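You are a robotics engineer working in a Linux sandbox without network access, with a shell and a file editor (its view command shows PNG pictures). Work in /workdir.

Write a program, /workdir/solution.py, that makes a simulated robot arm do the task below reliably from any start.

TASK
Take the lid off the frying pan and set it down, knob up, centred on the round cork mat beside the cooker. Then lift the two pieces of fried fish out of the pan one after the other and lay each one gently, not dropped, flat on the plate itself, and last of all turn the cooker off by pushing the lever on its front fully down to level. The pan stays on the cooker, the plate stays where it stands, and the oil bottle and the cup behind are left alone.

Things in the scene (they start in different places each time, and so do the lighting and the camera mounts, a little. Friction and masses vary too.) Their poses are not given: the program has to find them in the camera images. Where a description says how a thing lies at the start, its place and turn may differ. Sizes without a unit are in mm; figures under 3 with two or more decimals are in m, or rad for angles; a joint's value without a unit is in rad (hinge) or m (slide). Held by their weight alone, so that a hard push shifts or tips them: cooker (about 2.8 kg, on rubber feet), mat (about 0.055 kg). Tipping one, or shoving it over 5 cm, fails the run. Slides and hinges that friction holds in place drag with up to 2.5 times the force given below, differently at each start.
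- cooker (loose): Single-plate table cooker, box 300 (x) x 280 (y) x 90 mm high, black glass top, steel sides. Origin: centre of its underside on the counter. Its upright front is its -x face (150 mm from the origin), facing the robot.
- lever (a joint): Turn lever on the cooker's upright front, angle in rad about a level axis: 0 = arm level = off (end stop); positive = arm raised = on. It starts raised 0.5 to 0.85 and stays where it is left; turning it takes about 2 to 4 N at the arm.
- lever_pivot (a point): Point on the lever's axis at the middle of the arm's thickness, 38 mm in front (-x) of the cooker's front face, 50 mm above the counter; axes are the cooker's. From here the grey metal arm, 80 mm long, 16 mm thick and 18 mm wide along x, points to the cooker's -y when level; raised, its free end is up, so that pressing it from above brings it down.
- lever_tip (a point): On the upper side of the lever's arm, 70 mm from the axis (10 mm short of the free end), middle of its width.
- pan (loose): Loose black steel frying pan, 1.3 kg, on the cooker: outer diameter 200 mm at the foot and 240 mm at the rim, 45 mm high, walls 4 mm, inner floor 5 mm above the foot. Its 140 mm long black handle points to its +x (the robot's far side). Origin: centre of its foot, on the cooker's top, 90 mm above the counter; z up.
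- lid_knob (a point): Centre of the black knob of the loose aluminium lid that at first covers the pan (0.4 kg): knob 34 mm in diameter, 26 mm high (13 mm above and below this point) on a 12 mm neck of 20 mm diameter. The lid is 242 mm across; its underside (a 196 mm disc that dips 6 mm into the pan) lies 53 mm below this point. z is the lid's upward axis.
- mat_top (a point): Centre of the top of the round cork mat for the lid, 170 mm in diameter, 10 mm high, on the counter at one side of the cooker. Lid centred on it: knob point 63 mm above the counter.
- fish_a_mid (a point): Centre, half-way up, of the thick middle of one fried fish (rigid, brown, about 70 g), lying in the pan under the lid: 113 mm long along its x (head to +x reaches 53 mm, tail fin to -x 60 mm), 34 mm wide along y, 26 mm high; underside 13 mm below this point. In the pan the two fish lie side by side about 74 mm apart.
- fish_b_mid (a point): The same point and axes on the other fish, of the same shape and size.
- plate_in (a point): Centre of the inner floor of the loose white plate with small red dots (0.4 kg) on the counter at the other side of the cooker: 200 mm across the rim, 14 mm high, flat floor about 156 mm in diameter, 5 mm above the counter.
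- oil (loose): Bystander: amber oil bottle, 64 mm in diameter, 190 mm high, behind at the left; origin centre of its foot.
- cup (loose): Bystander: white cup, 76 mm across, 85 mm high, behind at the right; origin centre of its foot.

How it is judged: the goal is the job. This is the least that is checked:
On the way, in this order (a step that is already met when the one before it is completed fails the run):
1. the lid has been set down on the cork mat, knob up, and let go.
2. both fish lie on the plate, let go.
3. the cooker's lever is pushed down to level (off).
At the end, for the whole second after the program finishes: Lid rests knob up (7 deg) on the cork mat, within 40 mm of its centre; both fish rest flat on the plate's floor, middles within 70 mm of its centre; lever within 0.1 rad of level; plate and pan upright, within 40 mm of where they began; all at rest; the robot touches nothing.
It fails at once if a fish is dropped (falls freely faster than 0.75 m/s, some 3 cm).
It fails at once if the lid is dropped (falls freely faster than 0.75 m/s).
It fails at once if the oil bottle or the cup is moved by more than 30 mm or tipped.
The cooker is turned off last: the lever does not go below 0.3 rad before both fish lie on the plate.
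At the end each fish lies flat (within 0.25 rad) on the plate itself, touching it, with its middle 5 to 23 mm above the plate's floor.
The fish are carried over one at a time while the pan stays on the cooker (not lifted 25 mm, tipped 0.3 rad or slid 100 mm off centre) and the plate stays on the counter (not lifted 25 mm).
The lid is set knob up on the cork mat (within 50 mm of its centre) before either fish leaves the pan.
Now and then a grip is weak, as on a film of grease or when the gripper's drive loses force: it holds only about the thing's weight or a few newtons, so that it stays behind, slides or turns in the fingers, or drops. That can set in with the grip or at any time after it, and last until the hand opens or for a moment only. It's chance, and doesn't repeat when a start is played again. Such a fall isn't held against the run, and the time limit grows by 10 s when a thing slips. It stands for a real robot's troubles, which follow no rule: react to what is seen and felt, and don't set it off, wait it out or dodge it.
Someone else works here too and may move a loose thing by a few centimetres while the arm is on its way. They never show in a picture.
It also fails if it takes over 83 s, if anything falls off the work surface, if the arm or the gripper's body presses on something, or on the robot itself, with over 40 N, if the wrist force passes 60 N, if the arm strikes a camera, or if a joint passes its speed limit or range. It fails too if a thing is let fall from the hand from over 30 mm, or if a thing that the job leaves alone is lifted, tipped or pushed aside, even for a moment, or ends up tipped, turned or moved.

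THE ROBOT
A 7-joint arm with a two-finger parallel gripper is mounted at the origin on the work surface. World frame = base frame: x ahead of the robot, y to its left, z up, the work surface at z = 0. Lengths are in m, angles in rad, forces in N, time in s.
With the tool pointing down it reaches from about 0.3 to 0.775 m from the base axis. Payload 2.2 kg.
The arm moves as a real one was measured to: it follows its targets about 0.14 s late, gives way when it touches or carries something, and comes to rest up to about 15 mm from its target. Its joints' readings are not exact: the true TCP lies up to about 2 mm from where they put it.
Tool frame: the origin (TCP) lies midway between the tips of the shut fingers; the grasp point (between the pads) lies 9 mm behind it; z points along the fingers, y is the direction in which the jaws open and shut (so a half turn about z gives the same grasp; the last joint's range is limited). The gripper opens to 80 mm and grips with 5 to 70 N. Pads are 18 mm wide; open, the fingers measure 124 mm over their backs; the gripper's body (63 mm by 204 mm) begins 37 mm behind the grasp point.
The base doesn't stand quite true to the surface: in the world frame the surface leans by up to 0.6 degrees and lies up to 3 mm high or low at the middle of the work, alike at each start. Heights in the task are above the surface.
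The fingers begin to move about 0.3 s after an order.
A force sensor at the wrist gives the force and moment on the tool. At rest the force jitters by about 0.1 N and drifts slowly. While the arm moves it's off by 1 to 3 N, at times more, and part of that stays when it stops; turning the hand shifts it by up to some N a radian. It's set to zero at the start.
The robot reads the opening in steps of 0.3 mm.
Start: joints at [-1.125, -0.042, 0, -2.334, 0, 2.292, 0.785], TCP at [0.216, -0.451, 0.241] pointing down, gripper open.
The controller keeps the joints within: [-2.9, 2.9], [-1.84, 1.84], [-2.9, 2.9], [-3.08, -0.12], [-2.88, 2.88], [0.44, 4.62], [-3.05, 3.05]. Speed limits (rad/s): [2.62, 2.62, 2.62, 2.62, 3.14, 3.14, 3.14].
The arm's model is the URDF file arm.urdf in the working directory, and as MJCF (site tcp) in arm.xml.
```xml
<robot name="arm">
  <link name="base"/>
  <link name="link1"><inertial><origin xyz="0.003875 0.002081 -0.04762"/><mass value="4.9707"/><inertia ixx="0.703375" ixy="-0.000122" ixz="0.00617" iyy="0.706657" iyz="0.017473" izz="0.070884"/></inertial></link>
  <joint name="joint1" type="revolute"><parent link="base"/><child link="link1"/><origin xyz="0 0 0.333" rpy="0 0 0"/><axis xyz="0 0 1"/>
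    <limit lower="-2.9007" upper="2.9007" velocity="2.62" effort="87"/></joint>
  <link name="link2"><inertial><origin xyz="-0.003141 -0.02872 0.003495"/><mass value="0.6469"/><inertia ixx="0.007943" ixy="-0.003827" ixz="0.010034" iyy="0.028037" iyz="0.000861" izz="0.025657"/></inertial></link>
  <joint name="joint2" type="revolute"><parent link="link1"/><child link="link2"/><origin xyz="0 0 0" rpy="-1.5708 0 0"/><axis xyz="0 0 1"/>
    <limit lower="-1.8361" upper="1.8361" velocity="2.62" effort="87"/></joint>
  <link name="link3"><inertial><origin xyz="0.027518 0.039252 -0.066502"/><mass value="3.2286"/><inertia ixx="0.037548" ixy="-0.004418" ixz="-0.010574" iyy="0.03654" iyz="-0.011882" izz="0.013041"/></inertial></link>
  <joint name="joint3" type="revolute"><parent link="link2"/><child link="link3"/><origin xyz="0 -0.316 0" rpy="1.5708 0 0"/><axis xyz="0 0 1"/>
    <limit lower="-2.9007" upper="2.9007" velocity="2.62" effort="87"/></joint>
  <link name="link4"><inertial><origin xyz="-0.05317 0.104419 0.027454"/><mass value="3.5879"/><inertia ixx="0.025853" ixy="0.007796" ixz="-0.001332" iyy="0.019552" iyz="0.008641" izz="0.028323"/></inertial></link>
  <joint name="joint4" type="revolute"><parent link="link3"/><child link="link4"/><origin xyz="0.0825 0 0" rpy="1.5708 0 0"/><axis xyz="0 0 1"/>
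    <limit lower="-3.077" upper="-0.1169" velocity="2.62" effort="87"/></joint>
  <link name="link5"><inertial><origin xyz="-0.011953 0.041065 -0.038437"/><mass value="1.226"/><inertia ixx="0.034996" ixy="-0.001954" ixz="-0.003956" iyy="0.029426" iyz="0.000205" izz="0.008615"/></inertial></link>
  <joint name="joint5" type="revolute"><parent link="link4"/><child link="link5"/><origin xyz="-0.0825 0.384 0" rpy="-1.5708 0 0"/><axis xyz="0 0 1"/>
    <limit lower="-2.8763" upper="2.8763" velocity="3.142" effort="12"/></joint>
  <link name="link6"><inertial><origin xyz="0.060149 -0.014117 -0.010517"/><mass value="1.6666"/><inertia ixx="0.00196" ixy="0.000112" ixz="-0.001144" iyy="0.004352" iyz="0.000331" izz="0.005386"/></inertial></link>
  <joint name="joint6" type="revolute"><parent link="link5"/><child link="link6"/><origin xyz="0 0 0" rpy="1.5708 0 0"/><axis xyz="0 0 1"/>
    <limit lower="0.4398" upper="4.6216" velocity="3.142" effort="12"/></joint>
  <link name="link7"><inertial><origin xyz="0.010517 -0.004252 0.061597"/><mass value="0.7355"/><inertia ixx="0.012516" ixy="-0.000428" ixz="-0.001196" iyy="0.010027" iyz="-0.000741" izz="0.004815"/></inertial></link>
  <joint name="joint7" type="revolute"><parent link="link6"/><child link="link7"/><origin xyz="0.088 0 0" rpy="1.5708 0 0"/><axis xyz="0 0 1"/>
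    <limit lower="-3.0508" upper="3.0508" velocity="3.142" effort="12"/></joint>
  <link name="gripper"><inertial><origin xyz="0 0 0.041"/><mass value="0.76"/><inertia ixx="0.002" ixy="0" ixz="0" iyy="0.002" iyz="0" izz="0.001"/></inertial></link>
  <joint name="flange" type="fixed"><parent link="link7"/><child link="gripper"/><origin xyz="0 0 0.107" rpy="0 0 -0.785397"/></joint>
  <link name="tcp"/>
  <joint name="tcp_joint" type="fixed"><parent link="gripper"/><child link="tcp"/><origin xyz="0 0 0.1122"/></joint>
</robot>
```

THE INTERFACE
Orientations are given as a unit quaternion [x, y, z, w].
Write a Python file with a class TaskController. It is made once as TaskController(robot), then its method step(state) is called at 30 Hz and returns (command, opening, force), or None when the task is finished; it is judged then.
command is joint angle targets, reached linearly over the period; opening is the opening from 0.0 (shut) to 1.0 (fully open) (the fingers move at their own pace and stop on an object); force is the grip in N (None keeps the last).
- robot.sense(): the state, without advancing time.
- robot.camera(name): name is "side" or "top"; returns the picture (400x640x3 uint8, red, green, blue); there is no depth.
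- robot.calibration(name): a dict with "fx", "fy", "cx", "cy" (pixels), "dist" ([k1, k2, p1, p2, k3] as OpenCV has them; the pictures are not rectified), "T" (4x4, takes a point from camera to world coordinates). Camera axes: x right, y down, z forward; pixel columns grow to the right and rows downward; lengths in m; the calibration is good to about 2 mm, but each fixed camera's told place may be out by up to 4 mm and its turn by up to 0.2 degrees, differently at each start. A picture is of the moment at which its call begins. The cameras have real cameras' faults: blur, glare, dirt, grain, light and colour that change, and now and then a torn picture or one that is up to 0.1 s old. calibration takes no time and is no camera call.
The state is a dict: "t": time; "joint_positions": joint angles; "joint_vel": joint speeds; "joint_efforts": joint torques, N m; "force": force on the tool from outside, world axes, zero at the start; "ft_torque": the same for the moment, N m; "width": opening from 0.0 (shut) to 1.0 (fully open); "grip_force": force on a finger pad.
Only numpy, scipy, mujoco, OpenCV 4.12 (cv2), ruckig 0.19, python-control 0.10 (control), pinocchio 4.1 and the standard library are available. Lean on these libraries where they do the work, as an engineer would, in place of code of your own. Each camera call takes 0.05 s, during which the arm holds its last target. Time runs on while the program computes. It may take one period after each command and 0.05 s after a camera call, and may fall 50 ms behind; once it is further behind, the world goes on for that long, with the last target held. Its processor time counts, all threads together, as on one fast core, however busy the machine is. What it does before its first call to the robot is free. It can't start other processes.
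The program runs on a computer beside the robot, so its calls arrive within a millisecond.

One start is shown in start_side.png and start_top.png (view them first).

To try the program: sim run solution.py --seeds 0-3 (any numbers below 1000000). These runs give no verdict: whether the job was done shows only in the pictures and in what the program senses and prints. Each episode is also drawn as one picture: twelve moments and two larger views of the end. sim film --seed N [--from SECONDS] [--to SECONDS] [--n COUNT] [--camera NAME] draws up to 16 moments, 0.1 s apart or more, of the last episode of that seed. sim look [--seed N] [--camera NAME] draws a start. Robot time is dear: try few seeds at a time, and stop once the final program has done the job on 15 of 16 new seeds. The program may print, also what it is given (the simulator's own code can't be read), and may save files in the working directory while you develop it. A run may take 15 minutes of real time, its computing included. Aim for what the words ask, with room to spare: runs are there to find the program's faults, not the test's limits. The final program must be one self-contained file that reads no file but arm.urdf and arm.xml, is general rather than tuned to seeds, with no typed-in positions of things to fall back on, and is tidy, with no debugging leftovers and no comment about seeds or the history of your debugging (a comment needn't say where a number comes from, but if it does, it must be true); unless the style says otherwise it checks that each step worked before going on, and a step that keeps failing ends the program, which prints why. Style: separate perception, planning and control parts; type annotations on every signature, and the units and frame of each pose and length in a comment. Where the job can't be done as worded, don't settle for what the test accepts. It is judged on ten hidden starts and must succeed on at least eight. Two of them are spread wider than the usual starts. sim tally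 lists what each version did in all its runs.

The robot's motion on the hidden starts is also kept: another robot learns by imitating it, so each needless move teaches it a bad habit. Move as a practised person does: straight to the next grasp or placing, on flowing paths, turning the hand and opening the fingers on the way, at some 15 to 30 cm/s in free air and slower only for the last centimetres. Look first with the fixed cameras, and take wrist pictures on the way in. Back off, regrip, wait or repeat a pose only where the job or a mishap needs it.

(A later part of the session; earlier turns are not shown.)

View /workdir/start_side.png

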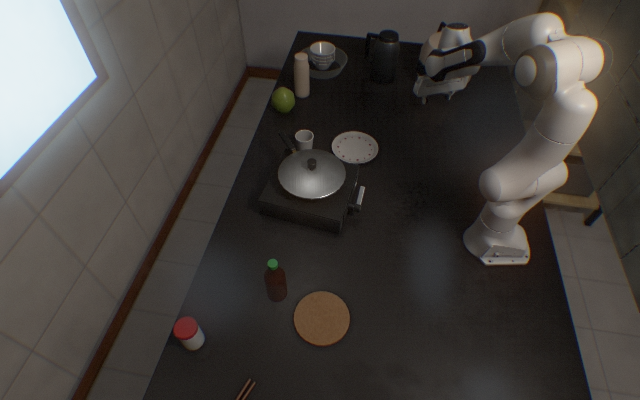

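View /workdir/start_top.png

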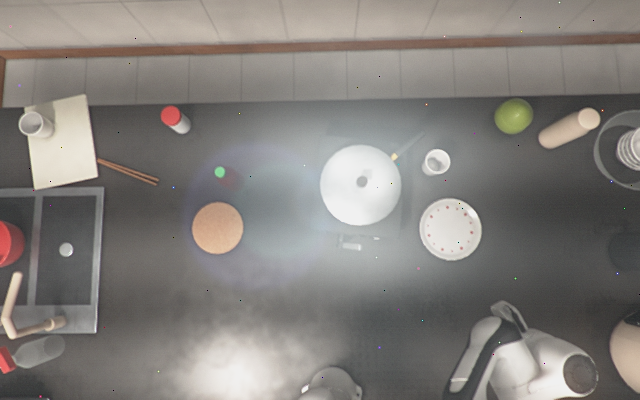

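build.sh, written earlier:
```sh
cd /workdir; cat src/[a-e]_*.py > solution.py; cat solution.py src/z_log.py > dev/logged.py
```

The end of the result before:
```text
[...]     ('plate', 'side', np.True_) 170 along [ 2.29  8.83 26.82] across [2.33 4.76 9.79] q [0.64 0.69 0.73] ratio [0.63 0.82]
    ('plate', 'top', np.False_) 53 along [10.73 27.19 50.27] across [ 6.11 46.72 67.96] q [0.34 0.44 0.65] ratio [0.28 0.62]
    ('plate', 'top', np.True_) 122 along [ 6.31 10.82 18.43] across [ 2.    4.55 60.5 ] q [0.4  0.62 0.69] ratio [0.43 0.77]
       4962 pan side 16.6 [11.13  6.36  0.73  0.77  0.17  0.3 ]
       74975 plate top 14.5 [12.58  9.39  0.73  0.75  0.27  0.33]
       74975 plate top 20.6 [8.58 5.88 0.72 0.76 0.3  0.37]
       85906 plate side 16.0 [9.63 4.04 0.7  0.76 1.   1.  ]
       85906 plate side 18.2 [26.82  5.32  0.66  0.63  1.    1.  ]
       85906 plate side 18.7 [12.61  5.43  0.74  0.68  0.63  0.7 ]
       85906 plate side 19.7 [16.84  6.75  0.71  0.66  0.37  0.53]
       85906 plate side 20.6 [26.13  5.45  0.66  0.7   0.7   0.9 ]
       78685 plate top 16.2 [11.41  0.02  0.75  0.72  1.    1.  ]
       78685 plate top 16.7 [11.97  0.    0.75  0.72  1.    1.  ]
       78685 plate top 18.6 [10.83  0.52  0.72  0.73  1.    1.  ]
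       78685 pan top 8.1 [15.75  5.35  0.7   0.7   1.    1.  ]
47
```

```bash
cd /workdir; python - <<'E'
s=open('dev/t_fish.py').read()
s=s.replace("(Channel((1,-1,0),1.1,5.),Channel((1,-1.6,.6),1.1,5.,True),Channel((1,-1.3,.3),1.1,5.,True),Channel((1,-2.,1.),1.1,5.,True))","(Channel((1,-1.35,.35),1.1,5.),Channel((1,-1.6,.6),1.1,5.),Channel((1,-1.45,.45),1.1,5.,True))")
s=s.replace("r[3]<.8 and s.found","r[3]<.62 and s.found and iv[0]>.5")
s=s.replace("    for k,r in sorted","""        if kind=='pan' and iv[0]>.9:
            a=np.random.rand()*6.3;t2,i2=match([v],O,(P+np.r_[.02*heading(a),0,0,0])[None]);sens.append(t2[0]/i2[0]/s.quality)
    print('ratio when moved 20mm',np.percentile(sens,[50,80,90,100]))
    for k,r in sorted""").replace("res={};","res={};sens=[];")
open('dev/t_fish.py','w').write(s)
E
python dev/t_fish.py
```

```text
  File "/workdir/dev/t_fish.py", line 27
    if kind=='pan' and iv[0]>.9:
IndentationError: unexpected indent
```

```bash
cd /workdir; sed -i "s/^ *if kind=='pan' and iv/        if kind=='pan' and iv/" dev/t_fish.py; sed -n 24,32p dev/t_fish.py | cut -c1-60; python - <<'E'
s=open('/workdir/dev/t_fish.py').read()
s=s.replace("    print(ch)\n","").replace("    print('ratio when","    print(ch);print('ratio when")
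open('/workdir/dev/t_fish.py','w').write(s)
E
python dev/t_fish.py
```

```text
        r=[abs(d[0]),abs(d[1]),s.quality,t[0]/max(iv[0],1e-3
        if np.hypot(*d[:2])>10 and r[3]<.62 and s.found and 
    print(ch)
        if kind=='pan' and iv[0]>.9:
            a=np.random.rand()*6.3;t2,i2=match([v],O,(P+np.r
    print('ratio when moved 20mm',np.percentile(sens,[50,80,
    for k,r in sorted(res.items()):
        r=np.array(r);print('   ',k,len(r),'along',np.percen
    for b in bad[:12]:print('      ',*b)
1077
Channel(weights=(1, -1.35, 0.35), blur=1.1, half_match=5.0, hue=False)
ratio when moved 20mm [0.23 0.48 0.56 0.76]
    ('pan', 'side', np.False_) 83 along [ 3.9  38.   65.92] across [ 2.46 12.74 77.78] q [0.25 0.35 0.62] ratio [0.43 0.93]
    ('pan', 'side', np.True_) 290 along [ 0.68  2.19 21.07] across [1.12 2.57 5.71] q [0.49 0.57 0.71] ratio [0.87 0.96]
    ('pan', 'top', np.False_) 24 along [ 2.9  30.37 61.63] across [ 2.   14.26 60.47] q [0.35 0.48 0.68] ratio [0.76 0.91]
    ('pan', 'top', np.True_) 233 along [ 0.84  2.52 11.81] across [0.94 3.69 6.1 ] q [0.42 0.72 0.76] ratio [0.8  0.95]
    ('plate', 'side', np.False_) 102 along [ 9.7  34.59 47.21] across [ 7.86 22.07 61.53] q [0.38 0.53 0.68] ratio [0.28 0.72]
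    ('plate', 'side', np.True_) 170 along [ 3.07  6.49 26.75] across [ 1.19  2.55 11.54] q [0.64 0.73 0.79] ratio [0.72 0.85]
    ('plate', 'top', np.False_) 53 along [15.09 36.56 53.33] across [ 4.01 18.05 67.43] q [0.32 0.47 0.7 ] ratio [0.6  0.77]
    ('plate', 'top', np.True_) 122 along [ 2.71  7.99 13.54] across [ 1.96  7.58 64.92] q [0.55 0.7  0.77] ratio [0.63 0.83]
0
Channel(weights=(1, -1.6, 0.6), blur=1.1, half_match=5.0, hue=False)
ratio when moved 20mm [0.27 0.53 0.62 0.88]
    ('pan', 'side', np.False_) 83 along [ 2.47 16.17 61.35] across [ 2.16  8.51 40.28] q [0.31 0.51 0.67] ratio [0.47 0.89]
    ('pan', 'side', np.True_) 290 along [ 0.74  3.23 20.19] across [1.36 2.7  6.36] q [0.53 0.6  0.73] ratio [0.82 0.96]
    ('pan', 'top', np.False_) 24 along [ 3.04  8.46 61.63] across [ 1.37  8.08 60.47] q [0.24 0.59 0.74] ratio [0.75 0.91]
    ('pan', 'top', np.True_) 233 along [ 0.88  3.29 14.73] across [1.03 3.65 6.4 ] q [0.49 0.73 0.77] ratio [0.77 0.95]
    ('plate', 'side', np.False_) 102 along [13.6  34.49 56.59] across [ 7.06 19.78 61.9 ] q [0.43 0.53 0.68] ratio [0.06 0.74]
    ('plate', 'side', np.True_) 170 along [ 2.5   5.62 26.82] across [ 1.54  3.23 10.54] q [0.65 0.71 0.79] ratio [0.67 0.87]
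    ('plate', 'top', np.False_) 53 along [16.14 47.52 56.47] across [ 3.81 21.02 68.87] q [0.31 0.47 0.68] ratio [0.53 0.78]
    ('plate', 'top', np.True_) 122 along [ 3.68  8.83 14.2 ] across [ 2.03  7.01 64.38] q [0.56 0.69 0.76] ratio [0.56 0.81]
       74655 plate top 18.3 [14.2   6.83  0.76  0.56  1.    1.  ]
1
Channel(weights=(1, -1.45, 0.45), blur=1.1, half_match=5.0, hue=True)
ratio when moved 20mm [0.25 0.52 0.61 0.84]
    ('pan', 'side', np.False_) 83 along [ 3.77 37.76 57.35] across [ 2.57 10.97 40.44] q [0.28 0.35 0.65] ratio [0.51 0.94]
    ('pan', 'side', np.True_) 290 along [1.42 3.25 8.5 ] across [1.85 3.33 8.01] q [0.52 0.61 0.71] ratio [0.82 0.95]
    ('pan', 'top', np.False_) 24 along [ 4.55 44.67 61.63] across [ 2.19  8.35 44.48] q [0.21 0.39 0.68] ratio [0.77 0.87]
    ('pan', 'top', np.True_) 233 along [ 1.39  6.43 45.89] across [1.14 4.67 5.88] q [0.27 0.66 0.73] ratio [0.77 0.9 ]
    ('plate', 'side', np.False_) 102 along [ 8.03 34.72 59.82] across [ 4.66 12.18 57.85] q [0.43 0.54 0.68] ratio [0.48 0.73]
    ('plate', 'side', np.True_) 170 along [ 3.39  6.   13.25] across [ 1.31  3.01 11.33] q [0.64 0.7  0.75] ratio [0.68 0.88]
    ('plate', 'top', np.False_) 53 along [11.79 29.15 53.44] across [ 5.35 20.45 66.82] q [0.19 0.39 0.68] ratio [0.54 0.73]
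    ('plate', 'top', np.True_) 122 along [ 4.51  9.54 12.75] across [ 1.61  5.02 60.5 ] q [0.43 0.65 0.7 ] ratio [0.58 0.85]
       74655 plate top 18.3 [12.75  6.92  0.71  0.58  1.    1.  ]
1
```

```bash
cd /workdir; PYTHONPATH=dev python - <<'E'
from ed import Ed
e=Ed('b_perception.py')
e.rep('''    hue: bool = False  # in per cent of the brightness, so that shadows do not show
''','')
e.rep('Channel((1.0, -1.6, 0.6), 1.1, 5.0, hue=True)  # the yellowish oil comes out as dark as grey does','Channel((1.0, -1.4, 0.4), 1.1, 5.0)  # yellowish oil comes out as dark as grey does')
e.between('    def mixed(','    def sample(','')
e.between('            self.channels[channel] = self.mixed','        pixels =','''            mixed = cv2.transform(self.picture, (np.array(channel.weights) / self.white)[None])
            self.channels[channel] = cv2.GaussianBlur(mixed, (0, 0), channel.blur)
''')
e.rep('''    wall: float = 0.0  # m: where''','''    least_view: float = 0.0  # share in view below which a thing's place is not called into question
    wall: float = 0.0  # m: where''')
e.rep('0.06, 0, 0), 0.47, 0.016)','0.06, 0, 0),\n                   least_match=0.47, least_view=0.55, wall=0.016)')
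e.rep('(0.002, 0.002, 0, 0.05, 0, 0.06), 0.38)','(0.002, 0.002, 0, 0.05, 0, 0), least_match=0.38, least_view=0.8)')
e.between('        turns = [self.pose[3:]','def shares_in_view','''        (total,), (in_view,) = match(views, self.outline, self.pose[None])
        if in_view < self.outline.least_view:
            return False
        quality = total / (in_view + 0.01)
        turns = [self.pose[3:] + [yaw, 0, 0] for yaw in ((-0.4, -0.2, 0, 0.2, 0.4) if self.outline.free[3] else (0,))]
        sighting = search(views, self.outline, self.pose, (0.055, 0.055), turns, away_from(neighbours, 0.025))
        outlines, _ = self.outline.seen_by(views[0].camera, np.array([self.pose, sighting.pose]))
        moved = bool(sighting.found and sighting.quality > 0.55 and quality < 0.62 * sighting.quality
                     and level_distance(*outlines).max() > (0.006 if sighting.in_view > 0.7 else 0.011))
        if moved:
            self.pose = sighting.pose
        self.confirmed = self.confirmed or moved or (in_view >= ENOUGH_IN_VIEW and quality > 0.8 * self.outline.least_match)
        return moved


''')
e.between('def shares_in_view','@dataclass\nclass Scene','''def shares_in_view(camera: Camera, things: Sequence[Thing], blockers: Sequence[Blocker], slack: float) -> list[float]:
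    """For each thing, the largest share of its outline that a camera would see if it lay within `slack` (m) of its pose."""
    mask = camera.clear_mask(blockers)
    shifts = np.pad(circle(slack)[::10], ((0, 0), (0, 3)))
    outlines = [thing.outline.seen_by(camera, thing.pose + shifts)[0] for thing in things]
    return [cv2.remap(mask, camera.project(points), None, cv2.INTER_NEAREST).mean(axis=1).max() for points in outlines]


''')
e.rep('''    return max(sightings, key=lambda sighting: sighting.quality)
''','''    best = sorted(sightings, key=lambda sighting: sighting.quality)[-3:]
    return max((fit(views, LEVER, sighting.pose, (0.002, 0.002, 0, 0.05, 0, 0.06)) for sighting in best),
               key=lambda sighting: sighting.quality)
''')
e.save()
e=Ed('e_task.py')
e.rep('''blockers: Sequence[Blocker]) -> Array:
        """How much of each thing's outline (rows) each camera (columns) sees."""''','''blockers: Sequence[Blocker], slack: float = 0.0) -> Array:
        """How much of each thing's outline (rows) each camera (columns) sees, with its place known to `slack` (m)."""''')
e.rep('things, blockers) for camera','things, blockers, slack) for camera')
e.between('        things = [target, *(','        if not shares.any()','''        things = [target, *(thing for thing in others if not thing.confirmed)]
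        blockers = self.arm.blockers(self.load)
        shares = self.shares_in_view(things, blockers)
        if not target.outline.least_view:
            shares[0] = self.shares_in_view([target], blockers, 0.025)
        shares[0] *= shares[0] > max(target.outline.least_view, ENOUGH_IN_VIEW)
        shares[1:] *= shares[1:] > 0.75
''')
e.save()
E
sh build.sh; python - <<'E'
import sys;sys.path.insert(0,'dev')
from ld import load
exec(open('solution.py').read());K=Kinematics()
for n,T in((74975,1.2),(12702,5.5),(47648,5.7),(3398,5.3),(85094,5.6),(70678,5.6)):
    R=load(n);m=[e[4] for e in R['ev'] if e[1]=='mat'][0];s=min(R['log'],key=lambda l:abs(l[0]['t']-T))[0];d=K.forward(s['joint_positions'])[0]-m[:3];print(n,d.round(3),np.linalg.norm(d).round(3))
print([(e[1],e[4][:2].round(3)) for e in load(85094)['ev'] if e[1] in('mat','cup','oil')])
E
OMP_NUM_THREADS=1 python dev/t_survey.py 2>&1 | head -16 | cut -c1-5,85-160
```

```bash
cd /workdir; ls pics/film_*_23.png
```

```text
74975 [-0.158  0.019  0.246] 0.293
12702 [ 0.006 -0.082  0.176] 0.194
47648 [ 0.067 -0.098  0.151] 0.192
3398 [ 0.062 -0.167  0.19 ] 0.26
85094 [0.017 0.204 0.194] 0.282
70678 [ 0.02  -0.087  0.25 ] 0.265
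[('mat', array([ 0.565, -0.347])), ('oil', array([0.755, 0.322])), ('cup', array([ 0.724, -0.336])), ('mat', array([ 0.564, -0.346])), ('mat', array([ 0.564, -0.346])), ('mat', array([ 0.589, -0.333])), ('mat', array([ 0.586, -0.33 ])), ('mat', array([ 0.586, -0.328]))]
0 0.34.2  -4.7] 0.77/0.87 [-13.7 -86. ] -26 [[746.0, 301.0, 0.84], [728.0, -316.0
1 0.32.1 123.4] 0.57/0.84 [ 10.6 -88.2] -30 [[719.0, 386.0, 0.87], [723.0, -293.0
2 0.24.3  75.6] 0.78/0.87 [ -5.6 -86.8] -33 [[736.0, 322.0, 0.85], [758.0, -291.0
3 0.27.1  21.2] 0.81/0.87 [ -9.4 -70.2] -37 [[702.0, 312.0, 0.86], [715.0, -302.0
4 0.20.9  49.7] 0.66/0.80 [-23.1 -52. ] -42 [[693.0, 336.0, 0.85], [744.0, -306.0
5 0.20.6 141.4] 0.79/0.84 [ -5.6 -69.5] -30 [[716.0, 345.0, 0.87], [723.0, -322.0
6 0.2463.  -72.1] 0.68/0.80 [-12.5 -76.2] -36 [[677.0, 323.0, 0.87], [742.0, -384
7 0.25.5  41.7] 0.73/0.86 [-16.2 -80. ] -33 [[752.0, 362.0, 0.86], [714.0, -375.0
8 0.34.7  41.9] 0.69/0.75 [ -2.5 -64.2] -38 [[770.0, 351.0, 0.81], [735.0, -352.0
9 0.31.6  19.1] 0.75/0.86 [ 19.4 -62. ] -24 [[749.0, 332.0, 0.83], [721.0, -339.0
10 0.88.5  -5.2] 0.75/0.83 [ -8.1 -74. ] -44 [[726.0, 335.0, 0.81], [736.0, -283.
11 0.[474.2 -23.4] 0.49/0.79 [-44.4 -72.5] -21 [[732.0, 299.0, 0.83], [667.0, -36
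12 0.89.5 100.6] 0.72/0.73 [ -0.6 -51.3] -51 [[762.0, 318.0, 0.83], [752.0, -280.
13 0.56.2   6.2] 0.73/0.86 [-18.1 -83.8] -23 [[742.0, 289.0, 0.81], [706.0, -356.
14 0.37.4 -32.5] 0.41/0.71 [-11.2 -98. ] -40 [[710.0, 326.0, 0.8], [687.0, -329.0
15 0.40.2  53.6] 0.43/0.76 [ -3.7 -63.5] -45 [[739.0, 362.0, 0.81]]
```

```text
pics/film_44_23.png
```

View /workdir/pics/film_44_23.png

```bash
cd /workdir; cat > dev/t_cup.py <<'E'
import pickle
exec(open('solution.py').read());np.set_printoptions(precision=3,suppress=True)
for i in (15,13,9,11,14):
    d=pickle.load(open(f'data/s{i}.pkl','rb'));V=[View(Camera(c,d['cal_'+c]),np.median(d[c],0).astype('u1'),[]) for c in CAMERAS];S=survey(V)
    T=[S.lid.pose,S.mat.pose,S.plate.pose]
    for k in range(3):
        s=search(V,CUP,np.r_[WORK_CENTRE,.085],WORK_HALF,allowed=away_from(T,.125));T.append(s.pose);print(i,s.pose[:2],'%.2f'%s.quality,[round(float(match([v],CUP,s.pose[None])[0][0]),2) for v in V])
E
python dev/t_cup.py
```

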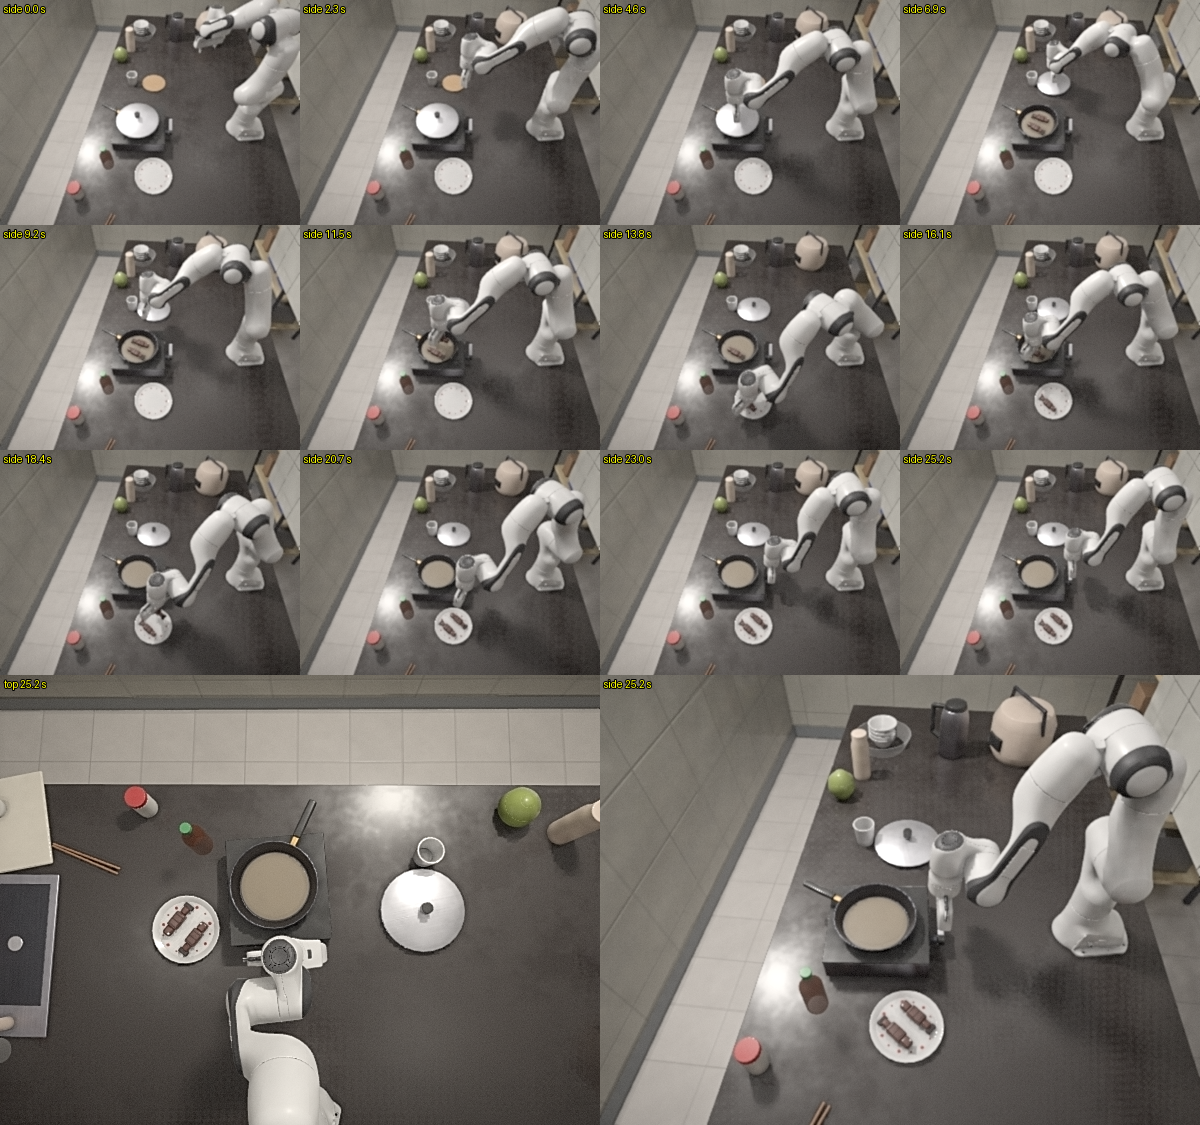

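```text
15 [ 0.862 -0.611] 0.37 [0.39, 0.35]
15 [ 0.678 -0.325] 0.52 [0.53, 0.52]
15 [0.721 0.286] 0.24 [0.05, 0.43]
13 [ 0.706 -0.356] 0.71 [0.72, 0.69]
13 [ 0.837 -0.564] 0.33 [0.33, 0.33]
13 [0.869 0.503] 0.38 [0.32, 0.43]
9 [ 0.721 -0.339] 0.63 [0.66, 0.61]
9 [ 0.834 -0.559] 0.42 [0.49, 0.34]
9 [0.868 0.505] 0.36 [0.34, 0.39]
11 [ 0.667 -0.369] 0.70 [0.65, 0.74]
11 [ 0.849 -0.605] 0.47 [0.43, 0.5]
11 [0.868 0.501] 0.43 [0.43, 0.42]
14 [ 0.687 -0.329] 0.73 [0.78, 0.68]
14 [ 0.868 -0.607] 0.38 [0.4, 0.37]
14 [ 0.201 -0.474] 0.20 [0.38, 0.03]
```

```bash
cd /workdir; PYTHONPATH=dev python - <<'E'
from ed import Ed
e=Ed('b_perception.py')
e.rep('''        return search(views, outline, np.r_[WORK_CENTRE, z], WORK_HALF, allowed=away_from([t.pose for t in taken], distance))
''','''        apart = away_from([thing.pose for thing in taken], distance)
        return search(views, outline, np.r_[WORK_CENTRE, z], WORK_HALF,
                      allowed=lambda points: apart(points) & (np.linalg.norm(points[..., :2], axis=-1) < WORK_REACH))
''')
e.rep('ENOUGH_IN_VIEW = 0.2','WORK_REACH = 0.93  # m from the base axis: neither the hand nor the lid gets further\nENOUGH_IN_VIEW = 0.2')
e.save()
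e=Ed('c_planning.py')
e.rep('(0.024, 0.024), MAT_TOP + LID_RIM + KNOB_RISE - PAD_RISE, 0.004).reshape(-1, 3)\n','(0.03, 0.03), MAT_TOP + LID_RIM + KNOB_RISE - PAD_RISE, 0.003).reshape(-1, 3)\n    places = places[level_distance(places, scene.mat.pose) < 0.031]\n')
e.rep('scene.mat.pose) < 0.034','scene.mat.pose) < 0.036')
e.rep('np.maximum(0.01 - room, 0))]','np.maximum(0.008 - room, 0))]')
e.save()
E
cat > src/y_inject.py <<'E'

_PLAN=__PLAN__
_T2=TaskController
class TaskController(_T2):
    ng=0;was=None;t0=None;done=False
    def step(s,st):
        c=super().step(st)
        n=int(s.rb.calibration('top')['T'][0,3]*1e7%1e5)
        if s.held is not None and s.was is None: s.ng+=1;s.t0=st['t']
        s.was=s.held
        for k,dt in _PLAN.get(n,[]):
            if c and s.ng==k and s.held is not None and dt-.3<=st['t']-s.t0<dt-.3+.17:
                if not s.done: print('  inject %.1f'%(st['t']+.3),s.arm.tcp.round(3))
                s.done=True; c=(c[0],.6,c[2])
        return c
E
cat > inj.sh <<'E'
cd /workdir; sh build.sh; (cat dev/logged.py; sed "s/__PLAN__/$1/" src/y_inject.py) > dev/inj.py; sim run dev/inj.py --seeds $2
E
sh inj.sh "{4962:[(1,.3)],84342:[(1,1.3)],77138:[(2,.3)],78685:[(2,1.3)]}" 0,2,6,7
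```

```text
seed 0: ran (31.01 s, 0.78 s of it while the program computed)
  peaks (forces smoothed over 0.04 s; joint_speed as a share of its limit): {'wrist_N': 13.76, 'joint_speed': 0.3}
  printed:
      inject 4.6 [ 0.677 -0.058  0.175]
    Trying again at 5.1 s: lost hold of the lid
    lever True -0.0027546951307708192 13.3915032492863
    id 4962 t 29.4 lid-mat [1.1 1.1] True fish [([-7.0, 32.0], True), ([5.0, -39.0], True)]
seed 2: ran (31.94 s, 0.19 s of it while the program computed)
  peaks (forces smoothed over 0.04 s; joint_speed as a share of its limit): {'wrist_N': 13.46, 'joint_speed': 0.57}; upsets: ['mat was moved 19 mm at 5.8 s']
  printed:
      inject 5.4 [0.579 0.172 0.206]
    Trying again at 5.9 s: lost hold of the lid
      9.5 mat moved [14.5 -4.7] side q 0.85 v 0.70
    lever True -0.002320091652231286 10.584794390729979
    id 84342 t 30.5 lid-mat [0.8 0.9] True fish [([-24.0, -22.0], True), ([34.0, 20.0], True)]
seed 6: ran (34.67 s, 0.47 s of it while the program computed)
  peaks (forces smoothed over 0.04 s; joint_speed as a share of its limit): {'wrist_N': 14.25, 'joint_speed': 0.31}
  printed:
      inject 11.3 [ 0.604 -0.056  0.165]
    Trying again at 11.8 s: lost hold of the fish
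    lever True -0.0031341101845312816 10.802996945949229
    id 78685 t 33.1 lid-mat [0.7 0.3] True fish [([1.0, 33.0], True), ([-13.0, -36.0], True)]
seed 7: ran (29.86 s, 0.56 s of it while the program computed)
  peaks (forces smoothed over 0.04 s; joint_speed as a share of its limit): {'wrist_N': 12.5, 'joint_speed': 0.25}
  printed:
      inject 11.2 [ 0.676 -0.052  0.102]
    Trying again at 11.7 s: lost hold of the fish
    lever True -0.002460460677077593 12.514891016432305
    id 77138 t 28.3 lid-mat [ 0.5 -0. ] True fish [([12.0, -32.0], True), ([-11.0, 33.0], True)]
seed 0 drawn, picture: /workdir/pics/film_48_0.png
seed 2 drawn, picture: /workdir/pics/film_48_2.png
seed 6 drawn, picture: /workdir/pics/film_48_6.png
seed 7 drawn, picture: /workdir/pics/film_48_7.png
4 run
```

```bash
cd /workdir; sim film --seed 2 --from 5.3 --to 13 --n 12; python dev/pl.py 84342 4 14 | cut -c1-150;  python dev/pl.py 78685 11 15 | cut -c1-150; python dev/pl.py 4962 4.5 9 | cut -c1-150
```

```text
picture: /workdir/pics/part_0_2.png
gaps [(0.1, 0.48), (6.7, 0.33), (11.1, 0.33), (18.3, 0.33), (25.4, 0.33)]
4.7 mat top [-0.2 -0.2  0. ] [0.46  0.431 0.01  0.    0.    0.   ] q 0.81 v 1.00
5.2 mat side [0. 0. 0.] [0.46  0.432 0.01  0.    0.    0.   ] q 0.85 v 1.00
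5.7 mat side [-1.  1.  0.] [0.46  0.432 0.01  0.    0.    0.   ] q 0.84 v 0.77
6.7 mat top+side [15.5 -8.5  0. ] [0.476 0.423 0.01  0.    0.    0.   ] q 0.54 v 1.32
6.7 lid top+side [  7.  -73.8   0. ] [0.503 0.281 0.137 0.    0.    0.   ] q 0.17 v 1.38
6.7 lid top+side [ 13.5 -68.8   0. ] [0.509 0.286 0.098 0.    0.    0.   ] q 0.25 v 1.40
6.7 lid top+side [ 27.8 -54.5   0. ] [0.523 0.3   0.018 0.    0.    0.   ] q 0.74 v 1.43
6.7 lid top+side [ 29.2 -56.5   0. ] [0.525 0.298 0.008 0.    0.    0.   ] q 0.69 v 1.38
7.3 lid top [0.5 1.  0. ] [0.524 0.301 0.018 0.    0.    0.   ] q 0.74 v 0.87
7.6 lid side [ 0.3 -4.2  0. ] [0.524 0.296 0.018 0.    0.    0.   ] q 0.74 v 0.58
7.8 lid side [ 1.8 -4.8  0. ] [0.525 0.295 0.018 0.    0.    0.   ] q 0.74 v 0.70
9.5 mat side [14.5 -4.7  0. ] [0.475 0.427 0.01  0.    0.    0.   ] q 0.85 v 0.70
9.6 mat side [-0.2  0.5  0. ] [0.475 0.427 0.01  0.    0.    0.   ] q 0.85 v 0.75
9.9 mat side [-0.5  1.5  0. ] [0.475 0.428 0.01  0.    0.    0.   ] q 0.85 v 0.60
10.1 mat side [7. 6. 0.] [0.482 0.433 0.01  0.    0.    0.   ] q 0.72 v 0.20
11.4 pan top+side [ 0. -1.  0.] [0.645 0.031 0.095 0.    0.    0.   ] q 0.73 v 2.00
11.4 fish top+side [30.8 24.2  0. ] [0.676 0.056 0.108 2.281 0.    0.   ] q 0.74 v 2.00
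11.4 fish top+side [-24. -26.   0.] [0.621 0.006 0.108 2.109 0.    0.   ] q 0.75 v 2.00
12.1 fish top [ 3.5 -4.   0. ] [0.679 0.052 0.108 2.274 0.    0.   ] q 0.75 v 1.00
12.5 fish side [-0.7  0.7  0. ] [0.675 0.057 0.108 2.319 0.    0.   ] q 0.77 v 0.57
12.5 lid side [-0.8  0.7  0. ] [0.475 0.428 0.018 0.    0.    0.   ] q 0.81 v 0.93
13.0 fish top [ 1.5 -3.   0. ] [0.677 0.053 0.108 2.221 0.    0.   ] q 0.77 v 1.00
13.3 fish top [ 27.8 -22.2   0. ] [0.704 0.034 0.108 2.704 0.    0.   ] q 0.52 v 0.97
gaps [(0.0, 0.51), (6.7, 0.33), (12.5, 0.4), (14.3, 0.43), (20.2, 0.33), (28.0, 0.33)]
11.1 plate side [0.  0.3 0. ] [0.433 0.453 0.013 0.    0.    0.   ] q 0.86 v 1.00
11.6 plate top [ 0.  -0.5  0. ] [0.433 0.452 0.013 0.    0.    0.   ] q 0.87 v 1.00
12.5 plate top+side [0.2 0.5 0. ] [0.433 0.453 0.013 0.    0.    0.   ] q 0.87 v 1.72
12.5 pan top+side [ 0.5 -1.3  0. ] [ 0.658 -0.134  0.095  0.     0.     0.   ] q 0.73 v 1.78
12.5 fish top+side [ 5.  -0.8  0. ] [ 0.672 -0.094  0.108  2.73   0.     0.   ] q 0.72 v 1.83
12.5 fish top+side [125.3 153.    0. ] [0.669 0.298 0.013 1.907 0.    0.   ] q 0.47 v 1.97
12.5 fish top+side [ 126.2 -135.8    0. ] [0.67  0.009 0.103 1.458 0.    0.   ] q 0.22 v 2.00
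12.5 fish top+side [ 100.2 -201.5    0. ] [ 0.644 -0.056  0.108  1.795  0.     0.   ] q 0.37 v 1.70
14.3 plate top+side [0.5 0.5 0. ] [0.433 0.453 0.013 0.    0.    0.   ] q 0.87 v 1.67
14.3 pan top+side [ 0.5 -2.3  0. ] [ 0.658 -0.135  0.095  0.     0.     0.   ] q 0.71 v 2.00
14.3 fish top+side [0.8 0.8 0. ] [ 0.667 -0.093  0.108  2.82   0.     0.   ] q 0.70 v 2.00
14.3 fish top+side [ 46.5 -30.2   0. ] [ 0.59   0.115  0.013 -0.052  0.     0.   ] q 0.75 v 2.00
14.3 fish top+side [ 114.5 -136.2    0. ] [0.658 0.009 0.103 1.241 0.    0.   ] q 0.24 v 2.00
14.3 fish top+side [  91.2 -204.8    0. ] [ 0.635 -0.06   0.108  1.885  0.     0.   ] q 0.41 v 2.00
15.0 fish side [-0.5  1.   0. ] [ 0.59   0.116  0.013 -0.015  0.     0.   ] q 0.73 v 1.00
gaps [(0.0, 0.88), (5.9, 0.33), (11.1, 0.33), (11.5, 0.1), (18.0, 0.33), (24.9, 0.33)]
4.9 mat top [0. 0. 0.] [ 0.501 -0.426  0.01   0.     0.     0.   ] q 0.78 v 1.00
5.9 mat top+side [ 0.2 -0.5  0. ] [ 0.501 -0.426  0.01   0.     0.     0.   ] q 0.74 v 1.95
5.9 lid top+side [44.5 95.   0. ] [ 0.676 -0.056  0.137  0.     0.     0.   ] q 0.73 v 1.73
5.9 lid top+side [51.  65.2  0. ] [ 0.682 -0.086  0.098  0.     0.     0.   ] q 0.43 v 1.67
5.9 lid top+side [ 66.8 101.8   0. ] [ 0.698 -0.049  0.018  0.     0.     0.   ] q 0.33 v 1.75
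5.9 lid top+side [79.7  1.8  0. ] [ 0.711 -0.149  0.008  0.     0.     0.   ] q 0.32 v 1.55
6.5 lid side [0. 0. 0.] [ 0.676 -0.056  0.137  0.     0.     0.   ] q 0.67 v 1.00
6.7 lid side [-0.2  0.   0. ] [ 0.675 -0.056  0.137  0.     0.     0.   ] q 0.76 v 0.88
7.0 lid side [-0.2  0.   0. ] [ 0.675 -0.056  0.137  0.     0.     0.   ] q 0.77 v 0.83
8.7 mat top [0. 0. 0.] [ 0.501 -0.426  0.01   0.     0.     0.   ] q 0.78 v 1.00
```

View /workdir/pics/part_0_2.png

View /workdir/pics/film_48_6.png

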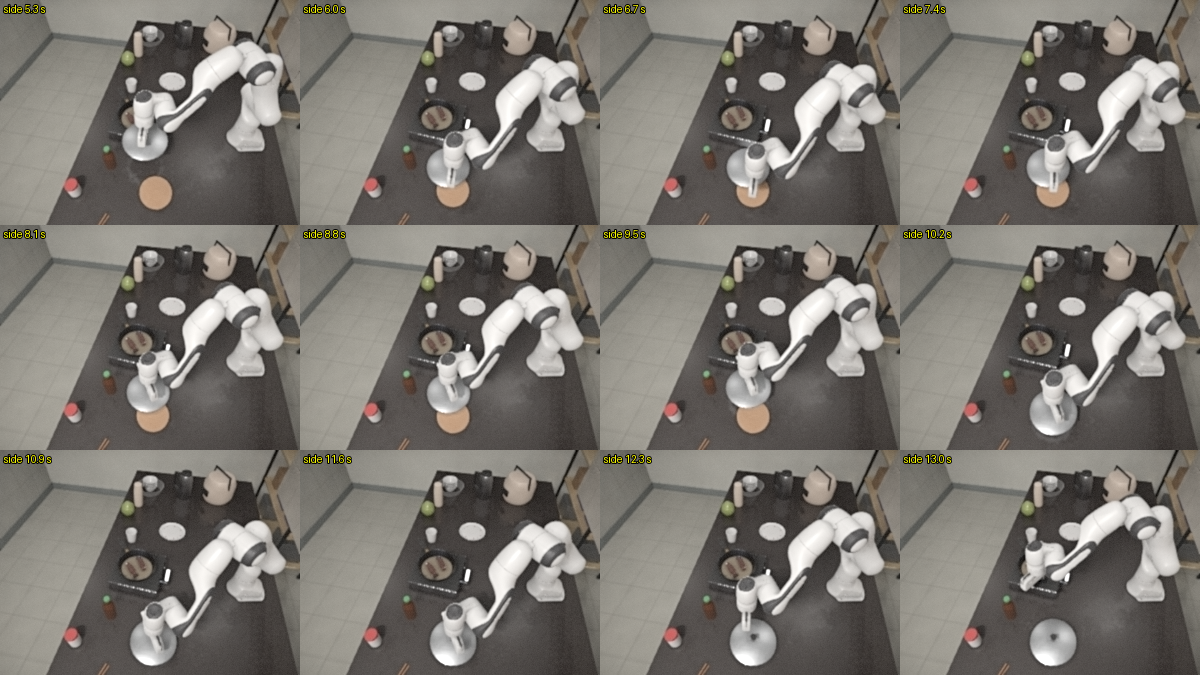

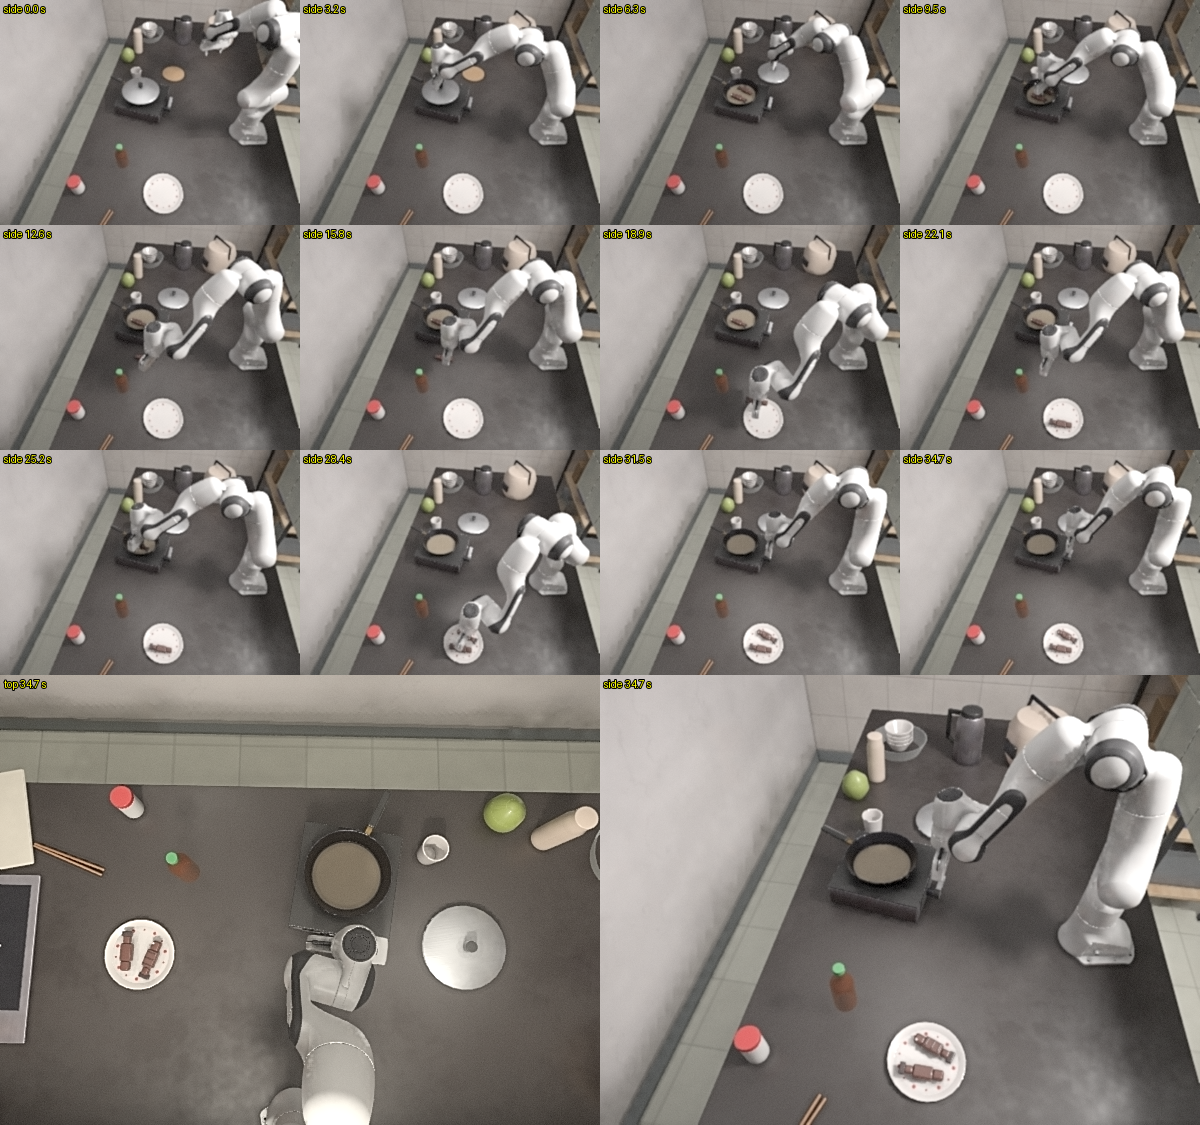

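```bash
cd /workdir; PYTHONPATH=dev python - <<'E'
from ed import Ed
e=Ed('b_perception.py')
e.rep('''    sightings = []
    for floor in''','''    apart, no_bystander = away_from(taken, 0.028), away_from([place for place, _, _ in scene.bystanders], 0.055)
    sightings = []
    for floor in''')
e.rep('& away_from(taken, 0.028)(points)','& apart(points) & no_bystander(points)')
e.save()
e=Ed('c_planning.py')
e.rep('def served(','''def obstacles_round(scene: Scene, fish: Thing) -> list[Obstacle]:
    """All that stands in the way of a hand at a fish, save the pan or plate in which it lies."""
    return [obstacle for obstacle in obstacles_in(scene, fish) if obstacle.distance(fish.pose[:3]) > 0 or any(obstacle.half)]


def grasp_room(scene: Scene, fish: Thing, pose: Array) -> float:
    """Gap (m) round the open hand if it were to take a fish at a pose."""
    return float(room_at(fish_grasp(pose, pose[3])[None], hand_parts(0.044), obstacles_round(scene, fish))[0])


def fish_push(scene: Scene, fish: Thing, height: float, near_yaw: float) -> tuple[Array, Array]:
    """Hand poses before and after the shortest push, at a height (m) on its flank, that leaves a fish free to take."""
    floor = scene.ground(fish.pose)
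    dish, radius = (scene.pan, PAN_FLOOR_RADIUS) if floor == PAN_FLOOR else (scene.plate, PLATE_FLOOR_RADIUS)
    for distance, lean, side in itertools.product(np.arange(0.03, 0.14, 0.015), (0.0, 0.45), (1, -1)):
        way = heading(fish.pose[3] + side * np.pi / 2)
        yaw = reachable_yaw(fish.pose[3] + np.pi / 2, fish.pose, near_yaw)
        start = make_pose(np.r_[fish.pose[:2], floor + height] - 0.033 * way, yaw, lean * (heading(yaw) @ way))
        end, pushed = start + np.r_[(distance + 0.006) * way, 0, 0, 0], fish.pose + np.r_[distance * way, 0, 0, 0]
        in_dish = floor in (PAN_FLOOR, PLATE_FLOOR)
        if (scene.ground(pushed) == floor and (not in_dish or level_distance(pushed, dish.pose) < radius - 0.03)
                and room_at(np.linspace(start, end, 5), hand_parts(PUSH_OPENING), obstacles_round(scene, fish)).min() > 0
                and grasp_room(scene, fish, pushed) > 0.004):
            return start, end
    raise Mishap("a fish lies where the hand can neither take nor push it")


def served(''')
e.rep('PRESS_RADIUS =','PUSH_OPENING = 0.025  # m\nPRESS_RADIUS =')
e.save()
e=Ed('e_task.py')
e.between('        for fish in scene.fish:\n            if not fish.confirmed','        yield from self.turn_off()','''        for fish in scene.fish:
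            if not fish.confirmed:
                yield from self.find_fish_again(fish)
        while waiting := [fish for fish in scene.fish if not self.laid(fish)]:
            yield from self.move_fish(next_fish(scene, waiting, self.arm.tcp))
''')
e.rep('''    # ----- Looking
''','''    def laid(self, fish: Thing) -> bool:
        """Whether a fish may stay as it is. One that fell onto the plate is laid anew if the hand has room."""
        return served(self.scene, fish) and (fish not in self.fallen or grasp_room(self.scene, fish, fish.pose) < 0)

    # ----- Looking
''')
e.between('    def sight_lid','    # ----- Moving','''    def find_lid_again(self) -> Steps:
        def finder(views: Sequence[View]) -> Sighting:
            self.track(self.scene.mat, views)
            return find_lid(views, self.scene.lid.pose)

        yield from self.find_again(self.scene.lid, "lid", finder)

    def find_fish_again(self, fish: Thing) -> Steps:
        def finder(views: Sequence[View]) -> Sighting:
            others = [other for other in self.scene.fish if other is not fish and other.confirmed]
            for thing in (self.scene.plate, self.scene.pan, *others):
                self.track(thing, views)
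            return find_fish(views, self.scene, fish.pose, 0.2, [other.pose for other in others])

        yield from self.find_again(fish, "fish", finder)

''')
e.rep('yield from self.find_again(scene.lid, "lid", self.sight_lid)','yield from self.find_lid_again()')
e.rep('        self.job =','''        self.fallen: set[Thing] = set()  # slipped from the hand, and not laid down since
        self.on_edge: Counter[Thing] = Counter()  # how often in a row each fish was felt to stand on its narrow side
        self.job =''')
e.rep('''            self.held.confirmed = False
''','''            self.held.confirmed = False
            self.fallen.add(self.held)
''')
e.rep('''        self.held.pose, self.held.confirmed = pose, False
''','''        self.held.pose, self.held.confirmed = pose, False
        self.fallen.discard(self.held)
''')
e.rep('''    def move_fish(self''','''    def push_fish(self, fish: Thing, height: float) -> Steps:
        """Push a fish sideways at a height (m) above its underside: low to slide it, high to tip it over."""
        arm = self.arm
        start, end = fish_push(self.scene, fish, height, arm.reference.lead[3])
        fish.confirmed = False
        if not (yield from self.travel(lambda: start, REACH_SPEED, opening=PUSH_OPENING)):
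            raise Mishap("the fingers met something beside the fish")
        usual = arm.usual_lift()
        arm.follow(np.array([np.r_[start - np.r_[0.001 * UP, 0, 0, 0], 0.005], np.r_[end, REACH_SPEED]]))
        while not arm.resting:
            yield
            if self.feel(usual, BUMP_FORCE):
                raise Mishap("the fingers met something beside the fish")
        fish.pose = fish.pose + end - start
        yield from self.stand_aside(fish.pose)
        yield from self.find_fish_again(fish)

    def move_fish(self''')
e.rep('''        start_yaw = arm.reference.lead[3]
''','''        if self.on_edge[fish]:
            yield from self.push_fish(fish, FISH_WIDTH - 0.007)
        if grasp_room(scene, fish, fish.pose) < -0.003:
            yield from self.push_fish(fish, FISH_GRASP_RISE + 0.003)
        start_yaw = arm.reference.lead[3]
''')
e.rep('''        goal, plate = fish_placing''','''        self.on_edge[fish] = self.on_edge[fish] + 1 if self.held_width < (FISH_WIDTH + FISH_HEIGHT) / 2 else 0
        if self.on_edge[fish]:
            raise Mishap("a fish stands on its narrow side")
        goal, plate = fish_placing''')
e.save()
E
sh inj.sh "{4962:[(2,1.15)],84342:[(2,1.2)],77138:[(3,1.1)],78685:[(2,1.18)],74975:[(1,.95)],12702:[(1,1.15)]}" 0,2,3,6,7,8
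```

```text
seed 0: ran (35.68 s, 0.82 s of it while the program computed)
  peaks (forces smoothed over 0.04 s; joint_speed as a share of its limit): {'wrist_N': 13.67, 'joint_speed': 0.45}
  printed:
      inject 11.4 [ 0.651 -0.026  0.167]
    Trying again at 11.9 s: lost hold of the fish
    Trying again at 17.5 s: lost hold of the fish
    lever True -0.0027737629362239377 11.1519125775824
    id 4962 t 34.1 lid-mat [0.3 0.1] True fish [([-23.0, 24.0], True), ([10.0, -38.0], True)]
seed 2: ran (33.5 s, 1.57 s of it while the program computed)
  peaks (forces smoothed over 0.04 s; joint_speed as a share of its limit): {'wrist_N': 5.15, 'joint_speed': 0.29}; upsets: ['mat was moved 19 mm at 6.1 s']
  printed:
      6.2 mat moved [16.5 -9.5] side q 0.86 v 0.47
      inject 11.9 [ 0.641 -0.021  0.166]
    Trying again at 12.4 s: lost hold of the fish
    Trying again at 23.3 s: the fingers did not close on the thing as they should
    Trying again at 26.2 s: cannot find the fish in the pictures
    Trying again at 28.0 s: cannot find the fish in the pictures
    Trying again at 29.9 s: cannot find the fish in the pictures
    Stopped at 31.7 s after 4 tries: cannot find the fish in the pictures
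    id 84342 t 31.7 lid-mat [-0.8  0. ] True fish [([-27.0, -16.0], np.True_), ([153.0, 439.0], False)]
seed 3: ran (33.03 s, 1.08 s of it while the program computed)
  peaks (forces smoothed over 0.04 s; joint_speed as a share of its limit): {'wrist_N': 15.39, 'joint_speed': 0.36}; upsets: ['mat was moved 25 mm at 1.2 s']
  printed:
      4.4 mat moved [-12.5  22. ] top q 0.73 v 1.00
      inject 4.8 [ 0.586 -0.101  0.207]
    Trying again at 5.3 s: lost hold of the lid
    lever True -0.0027212430141461477 15.364352662946475
    id 74975 t 31.4 lid-mat [0.1 0.7] True fish [([24.0, 24.0], True), ([-17.0, -34.0], True)]
seed 6: ran (34.06 s, 0.66 s of it while the program computed)
  peaks (forces smoothed over 0.04 s; joint_speed as a share of its limit): {'wrist_N': 12.72, 'joint_speed': 0.37}
  printed:
      inject 11.1 [ 0.613 -0.089  0.167]
    Trying again at 11.6 s: lost hold of the fish
    lever True -0.003123192250991967 10.175683289949493
    id 78685 t 32.4 lid-mat [0.6 0.2] True fish [([-21.0, -32.0], True), ([31.0, 13.0], True)]
seed 7: ran (18.09 s, 0.23 s of it while the program computed)
  peaks (forces smoothed over 0.04 s; joint_speed as a share of its limit): {'wrist_N': 7.03, 'joint_speed': 0.32}
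  printed:
    Trying again at 11.1 s: lost hold of the fish
      inject 14.9 [0.618 0.06  0.168]
    Trying again at 15.4 s: lost hold of the fish
      16.2 fish moved [ 34.  -65.3] top+side q 0.74 v 2.00
    Trying again at 16.2 s: a fish lies where the hand can neither take nor push it
    Trying again at 16.6 s: a fish lies where the hand can neither take nor push it
    Trying again at 16.7 s: a fish lies where the hand can neither take nor push it
    Stopped at 16.7 s after 4 tries: a fish lies where the hand can neither take nor push it
    id 77138 t 16.7 lid-mat [ 0.5 -0. ] True fish [([184.0, -373.0], True), ([60.0, -105.0], True)]
seed 8: ran (32.0 s, 0.25 s of it while the program computed)
  peaks (forces smoothed over 0.04 s; joint_speed as a share of its limit): {'wrist_N': 12.08, 'joint_speed': 0.49}; upsets: ['mat was moved 16 mm at 5.7 s']
  printed:
      inject 5.3 [0.643 0.102 0.206]
      5.8 mat moved [ 9. 12.] side q 0.72 v 0.55
    Trying again at 5.9 s: lost hold of the lid
    lever True -0.0023650168453988527 11.407163360874884
    id 12702 t 30.6 lid-mat [-0.5 -0.3] True fish [([9.0, 37.0], True), ([-10.0, -31.0], True)]
seed 0 drawn, picture: /workdir/pics/film_54_0.png
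seed 2 drawn, picture: /workdir/pics/film_54_2.png
seed 3 drawn, picture: /workdir/pics/film_54_3.png
seed 6 drawn, picture: /workdir/pics/film_54_6.png
seed 7 drawn, picture: /workdir/pics/film_54_7.png
seed 8 drawn, picture: /workdir/pics/film_54_8.png
6 run
```

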